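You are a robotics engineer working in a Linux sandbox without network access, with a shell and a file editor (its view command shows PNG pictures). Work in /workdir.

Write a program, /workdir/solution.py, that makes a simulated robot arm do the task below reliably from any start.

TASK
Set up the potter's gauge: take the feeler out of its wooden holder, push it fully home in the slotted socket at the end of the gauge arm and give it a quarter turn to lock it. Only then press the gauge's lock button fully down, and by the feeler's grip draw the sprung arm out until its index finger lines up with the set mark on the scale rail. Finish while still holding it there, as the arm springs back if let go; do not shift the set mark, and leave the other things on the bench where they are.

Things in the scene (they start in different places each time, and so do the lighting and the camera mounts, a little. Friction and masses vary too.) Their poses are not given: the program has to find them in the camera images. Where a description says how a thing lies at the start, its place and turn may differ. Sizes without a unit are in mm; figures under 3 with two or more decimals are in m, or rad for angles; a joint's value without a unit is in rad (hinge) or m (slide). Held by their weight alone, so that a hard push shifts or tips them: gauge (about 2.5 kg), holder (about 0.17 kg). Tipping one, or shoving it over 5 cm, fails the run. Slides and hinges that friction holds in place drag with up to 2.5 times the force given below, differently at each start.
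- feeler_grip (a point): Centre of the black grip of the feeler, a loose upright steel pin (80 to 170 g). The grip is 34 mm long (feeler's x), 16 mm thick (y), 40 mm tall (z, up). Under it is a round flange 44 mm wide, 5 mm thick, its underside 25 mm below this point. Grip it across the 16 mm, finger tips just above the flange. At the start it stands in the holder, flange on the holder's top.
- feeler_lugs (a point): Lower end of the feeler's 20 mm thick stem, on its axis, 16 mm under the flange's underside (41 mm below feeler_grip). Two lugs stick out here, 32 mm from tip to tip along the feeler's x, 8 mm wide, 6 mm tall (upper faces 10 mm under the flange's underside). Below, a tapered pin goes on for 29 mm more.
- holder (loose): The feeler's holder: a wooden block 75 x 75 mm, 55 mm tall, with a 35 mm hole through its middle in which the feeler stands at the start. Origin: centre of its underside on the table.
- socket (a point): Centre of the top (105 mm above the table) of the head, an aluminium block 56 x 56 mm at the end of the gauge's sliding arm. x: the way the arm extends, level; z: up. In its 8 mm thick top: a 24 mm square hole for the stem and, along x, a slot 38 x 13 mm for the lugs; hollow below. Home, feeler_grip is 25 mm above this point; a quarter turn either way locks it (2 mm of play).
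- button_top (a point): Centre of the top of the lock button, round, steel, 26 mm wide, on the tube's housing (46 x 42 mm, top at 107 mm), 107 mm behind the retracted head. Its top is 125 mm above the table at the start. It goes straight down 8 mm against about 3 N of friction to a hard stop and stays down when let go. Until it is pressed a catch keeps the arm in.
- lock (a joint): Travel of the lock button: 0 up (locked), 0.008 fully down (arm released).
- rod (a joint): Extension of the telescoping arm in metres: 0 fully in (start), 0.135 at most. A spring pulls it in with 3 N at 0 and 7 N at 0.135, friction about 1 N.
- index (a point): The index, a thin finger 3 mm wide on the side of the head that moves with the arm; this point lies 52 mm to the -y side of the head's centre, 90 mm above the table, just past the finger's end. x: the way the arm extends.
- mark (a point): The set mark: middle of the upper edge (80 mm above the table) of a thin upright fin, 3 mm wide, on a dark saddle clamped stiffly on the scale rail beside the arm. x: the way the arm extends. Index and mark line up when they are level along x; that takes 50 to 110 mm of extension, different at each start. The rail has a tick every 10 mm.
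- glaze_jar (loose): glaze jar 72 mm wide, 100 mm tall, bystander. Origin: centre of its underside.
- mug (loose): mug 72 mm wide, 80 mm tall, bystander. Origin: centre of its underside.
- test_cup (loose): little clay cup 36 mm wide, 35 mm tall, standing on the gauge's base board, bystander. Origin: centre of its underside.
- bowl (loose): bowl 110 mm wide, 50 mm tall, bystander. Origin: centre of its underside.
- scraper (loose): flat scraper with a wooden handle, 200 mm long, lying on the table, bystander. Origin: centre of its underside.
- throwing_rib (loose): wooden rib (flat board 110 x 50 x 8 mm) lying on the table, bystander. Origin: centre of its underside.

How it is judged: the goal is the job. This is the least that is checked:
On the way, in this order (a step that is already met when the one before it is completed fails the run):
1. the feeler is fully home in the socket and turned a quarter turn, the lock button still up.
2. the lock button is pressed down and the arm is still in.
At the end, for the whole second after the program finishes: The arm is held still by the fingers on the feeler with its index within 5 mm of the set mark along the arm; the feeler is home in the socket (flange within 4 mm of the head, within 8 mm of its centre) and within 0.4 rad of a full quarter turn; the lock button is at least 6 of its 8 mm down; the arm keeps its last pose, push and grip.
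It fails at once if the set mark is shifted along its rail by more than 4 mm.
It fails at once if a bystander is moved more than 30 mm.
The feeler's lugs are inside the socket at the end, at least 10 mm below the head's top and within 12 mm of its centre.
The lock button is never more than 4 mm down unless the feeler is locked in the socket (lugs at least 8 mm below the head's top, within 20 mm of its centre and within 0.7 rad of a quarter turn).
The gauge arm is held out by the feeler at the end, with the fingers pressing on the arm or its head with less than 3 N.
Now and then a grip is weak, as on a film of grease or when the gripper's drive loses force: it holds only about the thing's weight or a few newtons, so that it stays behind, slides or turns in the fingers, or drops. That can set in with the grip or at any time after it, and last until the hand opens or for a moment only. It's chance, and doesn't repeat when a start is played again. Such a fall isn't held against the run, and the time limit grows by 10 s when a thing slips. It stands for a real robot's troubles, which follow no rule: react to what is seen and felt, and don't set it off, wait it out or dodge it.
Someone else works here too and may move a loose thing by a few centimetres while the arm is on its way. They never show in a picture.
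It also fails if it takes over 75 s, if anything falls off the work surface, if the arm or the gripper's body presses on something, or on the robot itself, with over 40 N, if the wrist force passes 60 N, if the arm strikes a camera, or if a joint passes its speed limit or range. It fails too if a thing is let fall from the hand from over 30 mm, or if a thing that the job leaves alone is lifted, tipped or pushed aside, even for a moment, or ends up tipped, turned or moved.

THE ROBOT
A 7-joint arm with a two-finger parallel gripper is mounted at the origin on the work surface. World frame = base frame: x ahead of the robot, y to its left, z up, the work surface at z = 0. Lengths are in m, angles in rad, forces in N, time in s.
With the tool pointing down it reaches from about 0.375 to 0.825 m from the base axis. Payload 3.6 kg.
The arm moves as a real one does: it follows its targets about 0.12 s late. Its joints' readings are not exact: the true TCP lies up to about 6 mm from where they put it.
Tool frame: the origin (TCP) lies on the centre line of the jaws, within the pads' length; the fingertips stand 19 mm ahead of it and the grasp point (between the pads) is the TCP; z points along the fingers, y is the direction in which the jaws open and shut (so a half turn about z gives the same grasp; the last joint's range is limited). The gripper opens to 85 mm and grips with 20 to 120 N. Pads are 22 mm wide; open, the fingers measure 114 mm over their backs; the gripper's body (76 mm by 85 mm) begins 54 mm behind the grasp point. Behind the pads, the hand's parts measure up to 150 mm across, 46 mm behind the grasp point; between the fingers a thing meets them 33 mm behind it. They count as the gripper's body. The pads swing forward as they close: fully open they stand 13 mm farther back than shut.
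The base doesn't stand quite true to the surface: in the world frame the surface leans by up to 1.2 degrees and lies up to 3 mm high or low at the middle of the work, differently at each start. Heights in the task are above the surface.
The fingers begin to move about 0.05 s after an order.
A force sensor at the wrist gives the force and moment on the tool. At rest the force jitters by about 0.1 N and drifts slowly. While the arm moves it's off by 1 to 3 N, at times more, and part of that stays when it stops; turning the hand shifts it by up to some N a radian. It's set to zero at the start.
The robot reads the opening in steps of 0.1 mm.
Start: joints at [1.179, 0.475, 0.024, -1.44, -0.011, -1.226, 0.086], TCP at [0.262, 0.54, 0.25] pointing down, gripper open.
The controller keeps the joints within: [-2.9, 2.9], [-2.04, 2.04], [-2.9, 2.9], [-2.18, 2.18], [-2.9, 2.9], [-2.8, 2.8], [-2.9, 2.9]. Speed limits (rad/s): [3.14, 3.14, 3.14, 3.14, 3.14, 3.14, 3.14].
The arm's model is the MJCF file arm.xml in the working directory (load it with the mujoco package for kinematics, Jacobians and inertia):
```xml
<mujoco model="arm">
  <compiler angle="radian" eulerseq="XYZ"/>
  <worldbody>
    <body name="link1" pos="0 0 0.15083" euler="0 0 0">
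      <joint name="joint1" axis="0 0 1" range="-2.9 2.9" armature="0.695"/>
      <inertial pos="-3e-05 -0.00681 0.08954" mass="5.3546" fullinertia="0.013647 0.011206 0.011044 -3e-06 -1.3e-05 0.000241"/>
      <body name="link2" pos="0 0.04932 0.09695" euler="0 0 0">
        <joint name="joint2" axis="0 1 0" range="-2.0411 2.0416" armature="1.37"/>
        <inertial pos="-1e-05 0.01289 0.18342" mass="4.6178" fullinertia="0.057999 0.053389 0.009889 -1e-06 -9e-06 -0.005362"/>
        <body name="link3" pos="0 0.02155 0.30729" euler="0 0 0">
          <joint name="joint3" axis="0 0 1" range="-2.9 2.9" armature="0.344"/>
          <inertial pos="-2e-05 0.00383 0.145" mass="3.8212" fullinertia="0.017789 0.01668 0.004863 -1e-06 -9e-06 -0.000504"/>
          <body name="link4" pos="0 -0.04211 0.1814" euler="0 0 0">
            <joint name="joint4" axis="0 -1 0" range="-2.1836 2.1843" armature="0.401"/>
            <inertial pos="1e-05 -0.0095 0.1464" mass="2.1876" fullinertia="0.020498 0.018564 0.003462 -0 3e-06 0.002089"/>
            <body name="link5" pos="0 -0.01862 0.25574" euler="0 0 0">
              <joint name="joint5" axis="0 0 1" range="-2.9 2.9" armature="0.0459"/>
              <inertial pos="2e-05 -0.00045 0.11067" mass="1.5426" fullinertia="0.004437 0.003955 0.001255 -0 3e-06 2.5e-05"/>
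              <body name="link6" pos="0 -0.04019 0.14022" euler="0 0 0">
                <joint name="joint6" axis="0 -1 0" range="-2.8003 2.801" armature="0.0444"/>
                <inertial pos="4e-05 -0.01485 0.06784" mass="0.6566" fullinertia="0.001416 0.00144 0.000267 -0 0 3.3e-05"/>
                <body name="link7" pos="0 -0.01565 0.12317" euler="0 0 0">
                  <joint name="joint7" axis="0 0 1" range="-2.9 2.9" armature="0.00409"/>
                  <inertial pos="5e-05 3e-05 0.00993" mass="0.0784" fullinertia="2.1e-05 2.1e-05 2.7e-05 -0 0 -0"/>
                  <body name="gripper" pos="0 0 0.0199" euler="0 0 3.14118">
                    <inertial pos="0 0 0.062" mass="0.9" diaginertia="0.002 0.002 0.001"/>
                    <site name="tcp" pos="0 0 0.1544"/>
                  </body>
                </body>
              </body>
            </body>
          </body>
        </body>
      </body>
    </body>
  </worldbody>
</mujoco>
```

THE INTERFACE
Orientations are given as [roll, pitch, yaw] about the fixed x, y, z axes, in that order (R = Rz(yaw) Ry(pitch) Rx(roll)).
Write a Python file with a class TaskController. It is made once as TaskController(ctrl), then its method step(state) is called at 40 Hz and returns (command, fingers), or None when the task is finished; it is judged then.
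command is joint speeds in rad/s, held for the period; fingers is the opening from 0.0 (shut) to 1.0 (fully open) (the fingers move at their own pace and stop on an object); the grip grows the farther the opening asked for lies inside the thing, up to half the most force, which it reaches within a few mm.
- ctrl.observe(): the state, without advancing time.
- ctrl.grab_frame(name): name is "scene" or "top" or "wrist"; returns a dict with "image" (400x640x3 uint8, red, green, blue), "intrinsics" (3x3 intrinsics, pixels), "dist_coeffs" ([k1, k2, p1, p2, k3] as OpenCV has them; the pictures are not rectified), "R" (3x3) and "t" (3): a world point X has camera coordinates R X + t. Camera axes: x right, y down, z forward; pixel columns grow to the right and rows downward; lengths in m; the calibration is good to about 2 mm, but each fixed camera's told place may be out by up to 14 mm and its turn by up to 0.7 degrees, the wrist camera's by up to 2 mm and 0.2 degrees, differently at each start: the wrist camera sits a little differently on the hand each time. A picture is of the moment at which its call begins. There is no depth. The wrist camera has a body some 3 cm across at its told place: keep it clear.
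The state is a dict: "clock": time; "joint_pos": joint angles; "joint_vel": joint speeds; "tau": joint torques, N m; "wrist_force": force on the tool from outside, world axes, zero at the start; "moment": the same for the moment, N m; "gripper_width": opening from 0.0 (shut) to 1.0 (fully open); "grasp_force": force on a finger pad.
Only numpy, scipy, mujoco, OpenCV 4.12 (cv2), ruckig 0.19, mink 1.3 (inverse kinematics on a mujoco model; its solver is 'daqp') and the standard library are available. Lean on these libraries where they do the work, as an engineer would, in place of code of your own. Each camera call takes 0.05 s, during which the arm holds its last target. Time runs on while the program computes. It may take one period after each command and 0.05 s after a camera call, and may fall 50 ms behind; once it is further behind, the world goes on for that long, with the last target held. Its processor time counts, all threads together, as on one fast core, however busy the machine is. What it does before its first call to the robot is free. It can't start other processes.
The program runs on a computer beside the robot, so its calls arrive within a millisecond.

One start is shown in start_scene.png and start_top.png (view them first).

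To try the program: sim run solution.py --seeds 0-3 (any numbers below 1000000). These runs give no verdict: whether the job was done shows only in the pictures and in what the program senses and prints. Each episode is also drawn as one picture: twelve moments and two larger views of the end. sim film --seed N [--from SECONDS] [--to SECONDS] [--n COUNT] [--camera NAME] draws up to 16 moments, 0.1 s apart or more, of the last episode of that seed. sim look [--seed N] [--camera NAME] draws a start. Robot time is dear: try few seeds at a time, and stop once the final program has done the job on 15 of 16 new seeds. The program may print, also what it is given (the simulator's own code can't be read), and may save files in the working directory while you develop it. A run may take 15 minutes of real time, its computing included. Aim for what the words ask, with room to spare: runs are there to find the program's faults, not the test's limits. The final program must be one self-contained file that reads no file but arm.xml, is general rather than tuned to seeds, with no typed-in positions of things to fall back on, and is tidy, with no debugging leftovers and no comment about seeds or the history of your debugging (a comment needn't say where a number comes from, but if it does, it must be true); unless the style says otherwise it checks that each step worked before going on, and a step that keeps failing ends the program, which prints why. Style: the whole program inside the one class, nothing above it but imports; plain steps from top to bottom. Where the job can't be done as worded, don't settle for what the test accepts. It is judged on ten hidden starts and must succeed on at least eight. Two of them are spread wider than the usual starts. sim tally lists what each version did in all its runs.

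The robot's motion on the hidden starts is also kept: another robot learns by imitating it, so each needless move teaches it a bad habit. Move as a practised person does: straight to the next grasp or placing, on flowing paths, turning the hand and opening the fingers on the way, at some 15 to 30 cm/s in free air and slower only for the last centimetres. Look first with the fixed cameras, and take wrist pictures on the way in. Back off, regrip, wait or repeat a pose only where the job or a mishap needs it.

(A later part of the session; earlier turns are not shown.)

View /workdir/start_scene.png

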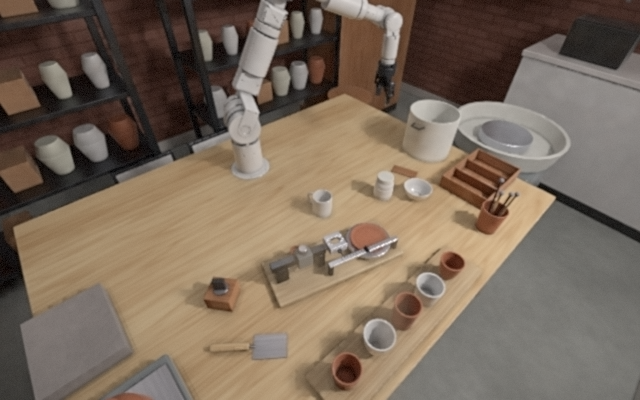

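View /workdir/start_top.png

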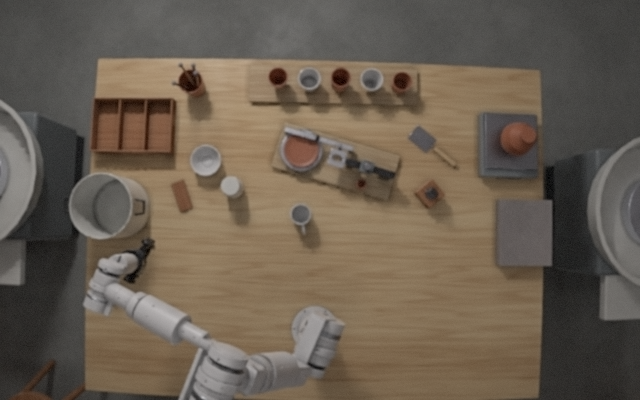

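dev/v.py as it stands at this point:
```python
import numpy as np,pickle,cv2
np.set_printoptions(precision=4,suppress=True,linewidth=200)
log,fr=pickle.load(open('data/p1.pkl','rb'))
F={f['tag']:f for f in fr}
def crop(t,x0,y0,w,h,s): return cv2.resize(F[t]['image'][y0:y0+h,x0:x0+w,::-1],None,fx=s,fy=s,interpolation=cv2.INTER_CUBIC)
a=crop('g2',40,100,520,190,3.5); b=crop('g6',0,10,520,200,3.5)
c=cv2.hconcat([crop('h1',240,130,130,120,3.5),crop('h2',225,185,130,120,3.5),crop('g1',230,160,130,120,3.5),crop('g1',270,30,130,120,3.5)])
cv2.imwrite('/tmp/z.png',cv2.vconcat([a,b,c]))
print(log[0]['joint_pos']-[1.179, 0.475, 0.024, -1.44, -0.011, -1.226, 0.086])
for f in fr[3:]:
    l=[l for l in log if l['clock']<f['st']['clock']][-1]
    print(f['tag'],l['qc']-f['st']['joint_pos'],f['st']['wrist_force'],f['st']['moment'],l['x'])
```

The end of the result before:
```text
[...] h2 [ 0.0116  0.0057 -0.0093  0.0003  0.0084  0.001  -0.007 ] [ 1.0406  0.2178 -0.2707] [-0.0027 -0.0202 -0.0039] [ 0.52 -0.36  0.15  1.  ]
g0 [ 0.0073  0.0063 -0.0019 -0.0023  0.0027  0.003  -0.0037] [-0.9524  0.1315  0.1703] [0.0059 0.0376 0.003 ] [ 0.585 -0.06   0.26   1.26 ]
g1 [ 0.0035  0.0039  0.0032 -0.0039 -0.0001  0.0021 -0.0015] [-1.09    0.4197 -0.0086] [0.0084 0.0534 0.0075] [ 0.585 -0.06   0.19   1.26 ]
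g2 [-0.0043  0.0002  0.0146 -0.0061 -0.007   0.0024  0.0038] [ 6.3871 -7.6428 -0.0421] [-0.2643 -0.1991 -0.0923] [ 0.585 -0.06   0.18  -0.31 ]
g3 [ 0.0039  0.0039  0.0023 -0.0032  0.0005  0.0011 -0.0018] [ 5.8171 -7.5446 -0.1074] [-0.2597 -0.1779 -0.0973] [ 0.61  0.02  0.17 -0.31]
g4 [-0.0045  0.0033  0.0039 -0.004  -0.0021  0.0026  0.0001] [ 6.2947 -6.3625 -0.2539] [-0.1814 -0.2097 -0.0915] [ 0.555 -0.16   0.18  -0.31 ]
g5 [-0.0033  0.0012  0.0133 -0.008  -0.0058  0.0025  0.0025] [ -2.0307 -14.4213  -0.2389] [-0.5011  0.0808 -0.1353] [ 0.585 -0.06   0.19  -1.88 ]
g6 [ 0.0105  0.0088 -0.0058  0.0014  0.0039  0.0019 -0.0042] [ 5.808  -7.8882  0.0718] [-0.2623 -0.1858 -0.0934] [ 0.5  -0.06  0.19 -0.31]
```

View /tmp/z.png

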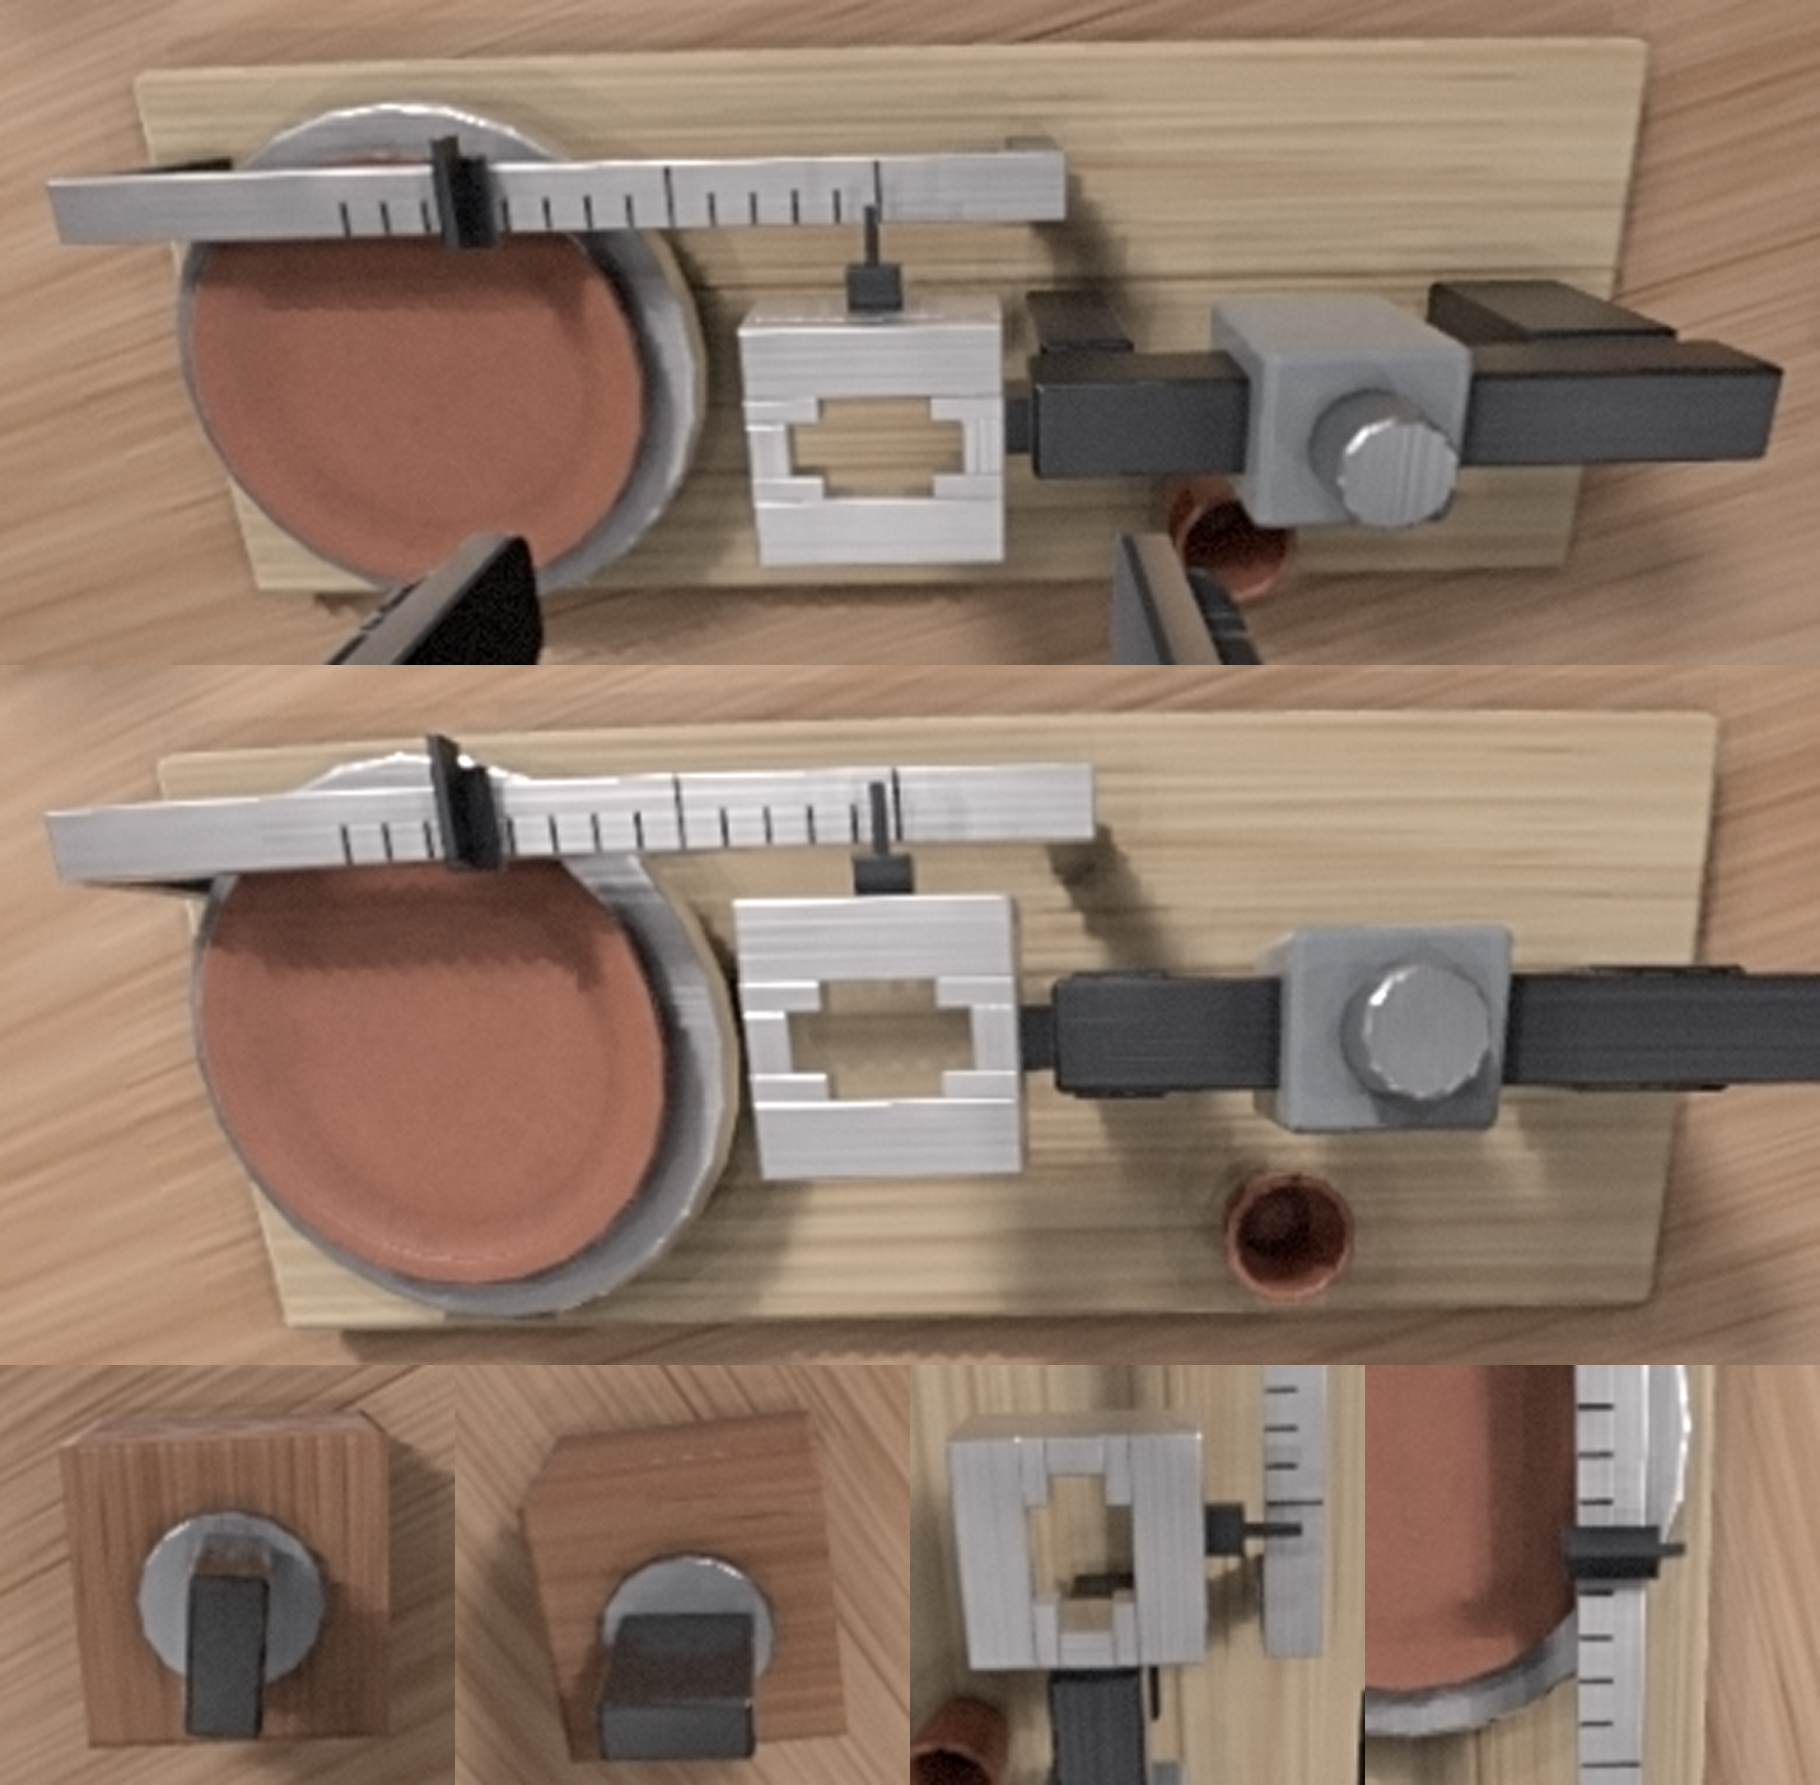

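```bash
cd /workdir; cat > dev/v.py <<'E'
import numpy as np,pickle,cv2,mujoco
from scipy.spatial.transform import Rotation as Rot
np.set_printoptions(precision=4,suppress=True,linewidth=200)
log,fr=pickle.load(open('data/p1.pkl','rb'))
t=np.array([l['clock'] for l in log]);qc=np.array([l['qc'] for l in log]);q=np.array([l['joint_pos'] for l in log])
tt=np.ravel(np.c_[t+1e-6,t+.025]);qq=np.stack([np.r_[q[:1],qc[:-1]],qc],1).reshape(-1,7)
g=np.arange(0,t[-1],.005);Q=np.stack([np.interp(g,tt,qq[:,j]) for j in range(7)],1)
from scipy.signal import lfilter
best=[]
for d in np.arange(0,.13,.01):
  for tau in (.001,.02,.04,.06,.08,.1):
    a=np.exp(-.005/tau);Y=lfilter([1-a],[1,-a],Q-Q[0],axis=0)+Q[0]
    P=np.stack([np.interp(t-d,g,Y[:,j]) for j in range(7)],1);r=(P-q)[20:]
    best.append((r.std(0).mean(),d,tau,r))
best.sort(key=lambda b:b[0]);print([b[:3] for b in best[:4]]);r=best[0][3];print(r.mean(0),r.std(0));print(r[::40])
m=mujoco.MjModel.from_xml_path('arm.xml');D=mujoco.MjData(m);Rs=[]
for x in q: D.qpos[:]=x;mujoco.mj_kinematics(m,D);Rs.append(D.site_xmat[0].reshape(3,3).copy())
Rs=np.array(Rs);F=np.array([l['wrist_force'] for l in log]);A=(Rs-Rs[0]).reshape(-1,3)
b=np.linalg.lstsq(A[:,:2],F.ravel(),rcond=None)[0];res=F-(A[:,:2]@b).reshape(-1,3);print(b,res.std(0));print(res[::30])
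E
python dev/v.py
cat > dev/tri.py <<'E'
import numpy as np,pickle,cv2
np.set_printoptions(precision=1,suppress=True,linewidth=200)
log,fr=pickle.load(open('data/p1.pkl','rb'));F={f['tag']:f for f in fr}
def ray(t,u,v):
    f=F[t];x0,y0={'g2':(40,100),'g6':(0,10-190)}[t]
    p=np.array([[[(u+.5)/3.5-.5+x0,(v+.5)/3.5-.5+y0]]]);n=cv2.undistortPoints(p,f['intrinsics'],f['dist_coeffs'])[0,0]
    d=f['R'].T@np.r_[n,1];return -f['R'].T@f['t'],d/np.linalg.norm(d)
def tri(a,b):
    A=0;B=0
    for c,d in (ray('g2',*a),ray('g6',*b)): M=np.eye(3)-np.outer(d,d);A=A+M;B=B+M@c
    return np.linalg.solve(A,B)
P=dict(h1=((740,328),(734,901)),h2=((1001,322),(1013,896)),h3=((1003,560),(1022,1171)),h4=((761,564),(763,1179)),
r1=((49,182),(47,814)),r2=((63,243),(63,879)),r3=((1063,152),(1092,764)),r4=((1066,218),(1094,837)),
b1=((135,73),(158,759)),b2=((1648,39),(1719,713)),b3=((1566,566),(1650,1300)),b4=((258,589),(287,1326)),
t1=((1034,384),(1058,982)),t2=((1036,476),(1058,1090)),btn=((1397,472),(1426,1029)),idx=((870,205),(877,783)),fin=((436,140),(433,736)),tick0=((879,222),(897,841)),tick13=((347,235),(349,863)),
s1=((494,246),(501,868)),disc_l=((192,350),(204,1030)),disc_r=((642,400),(665,1075)))
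X={k:tri(*v) for k,v in P.items()}
o=np.mean([X['h%d'%i] for i in (1,2,3,4)],0);ex=X['r1']+X['r2']-X['r3']-X['r4'];ex/=np.linalg.norm(ex)
n=np.cross(X['b1']-X['b3'],X['b4']-X['b2']);n/=np.linalg.norm(n)*np.sign(n[2]);ey=np.cross(n,ex);R=np.c_[ex,ey,np.cross(ex,ey)]
print(o*1000,R*100)
for k in X: print(k,R.T@(X[k]-o)*1000+[0,0,105])
E
python dev/tri.py
```

```text
[(np.float64(0.002436920039124072), np.float64(0.05), 0.06), (np.float64(0.002448501223426655), np.float64(0.11), 0.001), (np.float64(0.0024843565492707726), np.float64(0.06), 0.06), (np.float64(0.002484503011930207), np.float64(0.07), 0.04)]
[ 0.0037  0.0041  0.0028 -0.0026  0.0004  0.0017 -0.0015] [0.0031 0.0034 0.0018 0.0033 0.0013 0.0018 0.0025]
[[ 0.0013  0.0019  0.002  -0.0041  0.0013  0.0018 -0.0019]
 [ 0.0008  0.0046  0.0033 -0.0017  0.001  -0.0008 -0.0034]
 [ 0.0032  0.0063  0.0037 -0.0017 -0.001   0.0014 -0.0019]
 [ 0.0061  0.0087  0.0037  0.0024  0.002   0.0048 -0.0028]
 [ 0.0049  0.0011  0.003  -0.0057 -0.0003  0.0025 -0.0019]
 [ 0.0036  0.0049  0.0029 -0.0036  0.0001  0.0024 -0.0016]
 [ 0.0031 -0.0031  0.0038 -0.0037 -0.0006  0.0003 -0.0047]
 [ 0.0051  0.0039  0.0014 -0.0015  0.0015  0.0012 -0.001 ]
 [ 0.0004 -0.0001  0.0024 -0.0096 -0.0003 -0.0006 -0.0022]
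 [ 0.0043  0.0061  0.0024 -0.0032  0.0008  0.003  -0.0022]
 [ 0.0037  0.0038  0.0029 -0.0044  0.0001  0.0026 -0.0016]
 [ 0.0044  0.0039  0.0017  0.0023  0.0008  0.0019  0.0051]
 [ 0.0017  0.      0.0047 -0.0037 -0.0014  0.0017 -0.001 ]
 [ 0.0024  0.0056  0.0023 -0.0018 -0.0001 -0.0009 -0.0009]
 [ 0.0006  0.0012  0.0023 -0.0059  0.0014  0.0031 -0.0003]
 [ 0.0001  0.0036  0.0031 -0.0035 -0.0003  0.0023 -0.0013]
 [ 0.007   0.0103 -0.0005  0.0018  0.0031 -0.0001  0.0026]
 [ 0.0034  0.0034  0.0033 -0.0045 -0.0001  0.0027 -0.0015]
 [ 0.0035  0.0038  0.0032 -0.0045  0.     -0.0005 -0.0057]]
[ 7.1334 -1.7511] [0.6492 0.8429 0.6211]
[[ 0.      0.      0.    ]
 [-2.4686 -0.981   0.6836]
 [ 0.5109  1.8236 -0.1025]
 [ 0.8677 -1.2199  0.6592]
 [-0.0114 -0.9648  0.8509]
 [ 1.4467 -0.2126  0.2178]
 [ 0.1019 -0.0204 -0.4206]
 [-0.2347  0.0177 -0.4641]
 [-0.6292 -0.1287 -0.016 ]
 [-0.205   0.0789  0.1149]
 [-0.174   0.4026 -0.4469]
 [ 0.2705 -0.9998 -0.6525]
 [-0.6496  0.4906 -0.9765]
 [-1.2352  0.3453  0.5551]
 [-0.4479  0.1641  0.1043]
 [ 0.4226 -0.1661  0.835 ]
 [-0.9771  0.6483 -1.1912]
 [ 0.1362  0.0906  0.0511]
 [-0.873   0.3955  0.0162]
 [ 0.0653  0.6651 -0.2244]
 [-0.3693 -0.3144  0.195 ]
 [ 0.0222 -2.3112 -0.5683]
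 [ 0.8013 -1.1309  0.3718]
 [-0.0381 -0.0386  0.1022]
 [-1.08    0.8378 -0.5467]
 [ 0.1393 -0.1619 -1.8477]]
[577.8 -63.4 104.2] [[ 29.5 -95.5   2.2]
 [ 95.6  29.4  -2.2]
 [  1.5   2.8  99.9]]
h1 [ 27.8 -28.  105.5]
h2 [-28.  -27.7 103.9]
h3 [-27.8  27.6 106. ]
h4 [ 27.9  28.  104.6]
r1 [204.4 -60.3  70.1]
r2 [203.3 -45.3  71.1]
r3 [-44.7 -60.6  69.9]
r4 [-45.1 -44.9  71.3]
b1 [220.5 -86.5  15.7]
b2 [-219.2  -86.5   19.6]
b3 [-218.3   81.2   19.9]
b4 [219.   81.   15.3]
t1 [-36.  -11.3  96.4]
t2 [-35.8  11.1  96.9]
btn [-106.8    0.   125.9]
idx [ -0.1 -51.9  93.3]
fin [ 98.7 -67.7  82.1]
tick0 [  0.1 -45.   71.7]
tick13 [130.5 -45.   70.6]
s1 [ 92.8 -41.8  73.1]
disc_l [198.  -10.1  44.7]
disc_r [69.9  6.2 48.9]
```

```bash
cd /workdir; cat > dev/vis.py <<'E'
import cv2
import numpy as np
from scipy.optimize import least_squares
from scipy.spatial.transform import Rotation


class V:
    WOOD, BOARD, CLAY, BROWN = (175, 140, 105), (170, 148, 108), (160, 95, 72), (125, 82, 58)
    BRIGHT, GREY, DARK = (175, 172, 172), (125, 126, 128), (58, 58, 60)

    def build_models(self):
        def box(x0, x1, y0, y1):
            return [(x0, y0), (x1, y0), (x1, y1), (x0, y1)]

        def disc(x, radius):
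            a = np.linspace(0, 2 * np.pi, 24, endpoint=False)
            return np.c_[x + radius * np.cos(a), radius * np.sin(a)]

        def part(outline, bottom, top, colour, spacing=None):
            outline = np.array(outline, float)
            points, along = [np.zeros((0, 2))], [np.zeros((0, 2))]
            for a, b in zip(outline, np.roll(outline, -1, 0)) if spacing else ():
                length = np.linalg.norm(b - a)
                n = max(1, round(length / spacing))
                points.append(a + np.outer((np.arange(n) + 0.5) / n, b - a))
                along.append(np.tile((b - a) / length, (n, 1)))
            lift = lambda xy, z: np.c_[xy, np.full(len(xy), z)] / 1000
            return dict(corners=np.r_[lift(outline, top), lift(outline, bottom)], flat=bottom == top, colour=colour,
                        points=lift(np.vstack(points), top), along=lift(np.vstack(along), 0))

        half = [(19, 6.5), (12, 6.5), (12, 12), (-12, 12), (-12, 6.5), (-19, 6.5)]
        self.bench = [part(box(-220, 220, -85, 85), -105, -87, self.BOARD, 16),
                      part(disc(135, 75), -75, -67, self.GREY),
                      part(disc(135, 64), -67, -58, self.CLAY),
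                      part(box(-45, 205, -60, -45), -41, -35, self.BRIGHT, 8),
                      part(box(-215, -36, -11.5, 11.5), -30, -8, self.DARK, 8),
                      part(box(-130, -84, -21, 21), -35, 2, self.GREY, 6)]
        self.button = [part(disc(-107, 13), 2, 20, self.BRIGHT, 4)]
        self.head = [part(box(-28, 28, -28, 28), -20, 0, self.BRIGHT, 4)]
        self.slot = [part(half + [(-x, -y) for x, y in half], 0, 0, self.BOARD, 4)]
        self.holder = [part(disc(0, 41), -60, -25, self.BROWN)]
        self.feeler = [part(disc(0, 22), -25, -20, self.GREY, 3), part(box(-17, 17, -8, 8), -20, 20, self.DARK, 2.5)]

    @staticmethod
    def pose(position, yaw=0.0):
        T = np.eye(4)
        T[:3, :3] = Rotation.from_euler("z", yaw).as_matrix()
        T[:3, 3] = position
        return T

    @staticmethod
    def place(T, points):
        return np.asarray(points) @ T[:3, :3].T + T[:3, 3]

    @staticmethod
    def project(frame, points):
        pixels, _ = cv2.projectPoints(points @ frame["R"].T + frame["t"], np.zeros(3), np.zeros(3),
                                      frame["intrinsics"], frame["dist_coeffs"])
        return pixels[:, 0]

    @staticmethod
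    def paint(canvas, pixels, flat, value):
        polygon = np.round(pixels * 16).astype(np.int32)
        cv2.fillPoly(canvas, [polygon[:len(polygon) // 2] if flat else cv2.convexHull(polygon)], value, shift=4)

    @staticmethod
    def hues(image):
        r, g, b = cv2.split(image.astype(np.float32))
        total = r + g + b + 30
        return cv2.merge([0.7 * np.log(total), 6 * (r - b) / total, 6 * (r - g) / total])

    def flatten(self, frame, T, corner, size, pixel):
        grid = np.c_[T[:3, 0] * pixel, T[:3, 1] * pixel, self.place(T, [*corner, 0])]
        rays = frame["R"] @ grid + np.outer(frame["t"], [0, 0, 1])
        maps = cv2.initUndistortRectifyMap(frame["intrinsics"], frame["dist_coeffs"], np.linalg.inv(rays), np.eye(3),
                                           tuple(int(n) for n in size), cv2.CV_32FC1)
        image = frame["image"].copy()
        image[frame["hidden"] > 0] = self.WOOD
        return cv2.remap(image, *maps, cv2.INTER_LINEAR, borderValue=self.WOOD)

    def search(self, frame, parts, guess, reach, turns, pixel, allowed=None):
        eye = self.place(np.linalg.inv(guess), -frame["R"].T @ frame["t"])
        shapes = []
        for turn in turns:
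            corners = [self.place(self.pose([0, 0, 0], turn), p["corners"]) for p in parts]
            shapes.append([eye[:2] + (c[:, :2] - eye[:2]) * eye[2] / (eye[2] - c[:, 2:]) for c in corners])
        every = np.vstack(sum(shapes, []))
        corner = every.min(0) - 0.012 - reach
        view = self.hues(self.flatten(frame, guess, corner, (np.ptp(every, axis=0) + 0.024 + 2 * np.array(reach)) / pixel + 3, pixel))
        best = (-1, guess)
        for turn, shape in zip(turns, shapes):
            low = np.vstack(shape).min(0) - 0.012
            width, height = ((np.vstack(shape).max(0) + 0.012 - low) / pixel).astype(int)
            model = np.full((height, width, 3), self.WOOD, np.uint8)
            for p, outline in zip(parts, shape):
                self.paint(model, (outline - low) / pixel, p["flat"], p["colour"])
            scores = cv2.matchTemplate(view, self.hues(cv2.GaussianBlur(model, (0, 0), 0.9)), cv2.TM_CCOEFF_NORMED)
            _, score, _, cell = cv2.minMaxLoc(scores)
            self.sc=scores
            if score > best[0]:
                best = score, guess @ self.pose([*(corner + np.array(cell) * pixel - low), 0], turn)
        return best

    def fit(self, frame, parts, guess, spread, windows=(7, 3, 2)):
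        mix = np.array([[1, 1, 1], [4, 0, -4], [3, -3, 0]]) / 3
        image = cv2.GaussianBlur(cv2.transform(frame["image"].astype(np.float32), mix), (0, 0), 0.7)
        cover = np.zeros(image.shape[:2], np.uint8)
        for i, p in enumerate(parts):
            self.paint(cover, self.project(frame, self.place(guess, p["corners"])), p["flat"], i)
        cover = cv2.dilate(np.maximum(cover, frame["hidden"]), np.ones((3, 3)))
        points, along = (np.vstack([p[key] for p in parts]) for key in ("points", "along"))
        owner = np.concatenate([np.full(len(p["points"]), i) for i, p in enumerate(parts)])
        u, v = np.round(self.project(frame, self.place(guess, points))).astype(int).T
        seen = (u > 8) & (u < cover.shape[1] - 8) & (v > 8) & (v < cover.shape[0] - 8)
        seen[seen] = cover[v[seen], u[seen]] <= owner[seen]
        points, along = points[seen], along[seen]
        if len(points) < 12:
            return 0.0, guess

        def moved(x):
            T = np.eye(4)
            T[:3, 3], T[:3, :3] = (x * spread)[:3], Rotation.from_rotvec((x * spread)[3:]).as_matrix()
            return guess @ T

        x = np.zeros(6)
        for window in windows:
            at = self.project(frame, self.place(moved(x), points))
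            tangent = self.project(frame, self.place(moved(x), points + along)) - at
            normal = tangent[:, ::-1] * [1, -1] / np.linalg.norm(tangent, axis=1, keepdims=True)
            steps = np.arange(-window - 0.5, window + 0.51, 0.25)
            lines = (at[:, None] + steps[:, None] * normal[:, None]).astype(np.float32)
            profile = cv2.remap(image, lines, None, cv2.INTER_CUBIC)
            contrast = np.linalg.norm(profile[:, 4:] - profile[:, :-4], axis=2)
            steps = steps[2:-2]
            peak = np.argmax(contrast * (1 - 0.4 * (steps / window) ** 2), axis=1)
            weight = np.clip(contrast[np.arange(len(peak)), peak] / 12, 0, 1) * (np.abs(steps[peak]) < window)
            edge = at + steps[peak, None] * normal

            def misfit(x):
                return np.sum((self.project(frame, self.place(moved(x), points)) - edge) * normal, axis=1)

            x = least_squares(lambda x: np.r_[weight * misfit(x), 0.3 * x], x, loss="cauchy", f_scale=window / 4,
                              xtol=1e-3, ftol=1e-3, max_nfev=8).x
        self.dbg=(points,edge,misfit(x),weight,owner[seen],normal,along)
        return float(np.mean((np.abs(misfit(x)) < 1) * weight)), moved(x)
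E
cat > dev/t1.py <<'E'
import sys;sys.path.insert(0,'dev')
from vis import *
import pickle,glob,time
cv2.setNumThreads(1)
np.set_printoptions(precision=1,suppress=True,linewidth=200)
v=V();v.build_models();G=v.bench+v.head+v.slot+v.button
def show(T): return np.r_[T[:3,3]*1000,Rotation.from_matrix(T[:3,:3]).as_euler('xyz',degrees=True)]
for f in sorted(glob.glob('data/s*.pkl')):
    fr=pickle.load(open(f,'rb'))['top'];fr['hidden']=np.zeros((400,640),'u1');t=time.time()
    s,T=v.search(fr,G,v.pose([.58,0,.105]),(.22,.35),np.radians(np.arange(0,360,8)),.007);t1=time.time()
    s2,T=v.search(fr,G,T,.015,np.radians(np.arange(-6,7,1.5)),.003);t2=time.time()
    h,H=v.search(fr,v.holder+v.feeler,v.pose([.52,0,.08]),(.27,.55),np.radians(np.arange(0,180,45)),.004)
    sc=v.sc.copy();cv2.circle(sc,cv2.minMaxLoc(sc)[3],12,0,-1)
    h2,H=v.search(fr,v.holder+v.feeler,H,.015,np.radians(np.arange(-90,90,15)),.002)
    print(f,round(s,2),round(s2,2),show(T),round(h,2),round(float(sc.max()),2),round(h2,2),show(H),np.diff([t,t1,t2,time.time()])*1000)
    if f.endswith('000.pkl'): T0,H0=T,H
log,frs=pickle.load(open('data/p1.pkl','rb'));ims=[]
for fr in frs:
    hid=np.zeros((400,640),'u1');hid[245:]=255
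    if fr['tag'][0]=='h': hid[:320,200:350]=0
    fr['hidden']=hid;t=time.time();im=cv2.resize(fr['image'][...,::-1],None,fx=2,fy=2,interpolation=cv2.INTER_CUBIC)
    if fr['tag'][0] in 'gm':
        s,T=v.search(fr,G,T0,.06,np.radians(np.arange(-6,7,3)),.003);t1=time.time()
        q,T=v.fit(fr,G,T,np.array([.01,.01,.01,.02,.02,.05]))
    else:
        s,T=v.search(fr,v.holder+v.feeler,H0,.06,np.radians(np.arange(-90,90,12)),.002);t1=time.time()
        q,T=v.fit(fr,v.feeler,T,np.array([.01,.01,.01,.005,.005,.2]),(5,3,2))
    print(fr['tag'],round(s,2),round(q,2),show(T),np.diff([t,t1,time.time()])*1000)
    for e,m,w in zip(*v.dbg[1:4]): cv2.circle(im,tuple(int(a) for a in (e*2+.5)*16),24,(0,255,0) if abs(m)<1 and w>.5 else (0,0,255),-1,shift=4)
    ims.append(im[:620,:1100])
cv2.imwrite('/tmp/z.png',cv2.vconcat([cv2.hconcat([ims[a],ims[b]]) for a,b in((0,4),(7,8),(10,12))]))
E
python dev/t1.py
```

View /tmp/z.png

```text
data/s000.pkl 0.8 0.8 [580.9 -61.  105.    0.    0.   72. ] 0.76 0.41 0.75 [ 490.  -402.2   80.     0.     0.   165. ] [136.7  21.8  43.5]
data/s001.pkl 0.81 0.82 [595.5   9.2 105.    0.    0.  104. ] 0.79 0.43 0.74 [ 511.4 -280.8   80.     0.     0.   135. ] [132.7  21.9  40.4]
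data/s002.pkl 0.75 0.78 [662.2 -70.2 105.    0.    0.   93. ] 0.81 0.45 0.79 [ 521. -315.   80.    0.    0.    0.] [130.1  22.4  43.8]
data/s003.pkl 0.73 0.81 [606.6  21.8 105.    0.    0.   75.5] 0.75 0.45 0.73 [538.  378.2  80.    0.    0.  135. ] [131.6  21.   40.2]
data/s004.pkl 0.76 0.79 [614.9 -36.2 105.    0.    0.   75. ] 0.78 0.41 0.78 [519.4 407.7  80.    0.    0.  165. ] [135.8  22.1  41.8]
data/s005.pkl 0.78 0.79 [561.2 -19.6 105.    0.    0.   81.5] 0.87 0.41 0.84 [463.2 346.2  80.    0.    0.  150. ] [130.5  21.4  40.6]
data/s006.pkl 0.8 0.8 [ 600.6 -152.8  105.     0.     0.    86.5] 0.84 0.44 0.84 [ 368.6 -239.7   80.     0.     0.    15. ] [129.6  21.4  43.8]
data/s007.pkl 0.81 0.81 [624.4 123.4 105.    0.    0.   80. ] 0.8 0.42 0.75 [476.6 416.8  80.    0.    0.   30. ] [132.4  22.8  42. ]
data/s008.pkl 0.75 0.81 [586.5  39.3 105.    0.    0.   99. ] 0.83 0.41 0.79 [ 475.4 -244.8   80.     0.     0.   165. ] [130.4  22.6  40.3]
data/s009.pkl 0.79 0.82 [544.8  78.7 105.    0.    0.   99. ] 0.84 0.39 0.82 [ 393. -289.   80.    0.    0.    0.] [131.4  21.9  43.8]
data/s010.pkl 0.82 0.83 [559.1  91.1 105.    0.    0.   73.5] 0.81 0.4 0.79 [ 332.6 -416.8   80.     0.     0.   165. ] [130.4  22.5  40.2]
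data/s011.pkl 0.8 0.79 [618.9 -45.5 105.    0.    0.   77. ] 0.81 0.45 0.79 [ 512.6 -355.7   80.     0.     0.   180. ] [127.2  23.8  41.7]
mv 0.81 0.9 [578.  -63.5 102.6   0.2  -0.8  72.8] [23.3 18.1]
mv 0.81 0.88 [578.5 -62.2 103.3   0.2  -0.6  72.8] [16.7 16.6]
mv 0.54 0.83 [578.5 -62.2 104.7   0.3  -0.7  72.7] [20.1 17.4]
h0 0.85 0.99 [ 490.5 -405.7   70.5   -0.6   -0.8  148.3] [34.3 13.7]
h1 0.84 0.98 [ 490.5 -405.8   72.3   -0.6   -0.7  147.8] [32.7 13.1]
h2 0.87 0.87 [ 490.5 -407.9   70.7   -0.6   -0.7  147.6] [35.1 12.2]
g0 0.61 0.95 [578.2 -62.7 102.7   0.2  -0.1  72.9] [18.8 15.6]
g1 0.55 0.92 [578.2 -62.7 102.8   0.1   0.4  72.8] [18.2 12.8]
g2 0.77 0.85 [577.7 -62.9 103.8   0.1  -0.7  72.8] [17.7 17.3]
g3 0.74 0.91 [577.2 -63.8 103.8  -0.1  -0.8  72.9] [18.7 15.3]
g4 0.76 0.82 [578.1 -62.8 105.    0.3  -0.9  72.7] [18.  14.7]
g5 0.52 0.88 [577.1 -62.  103.7   0.3  -0.8  72.7] [17.7 16.8]
g6 0.83 0.84 [578.1 -62.9 103.1   0.4  -0.6  72.8] [19.2 18.8]
```

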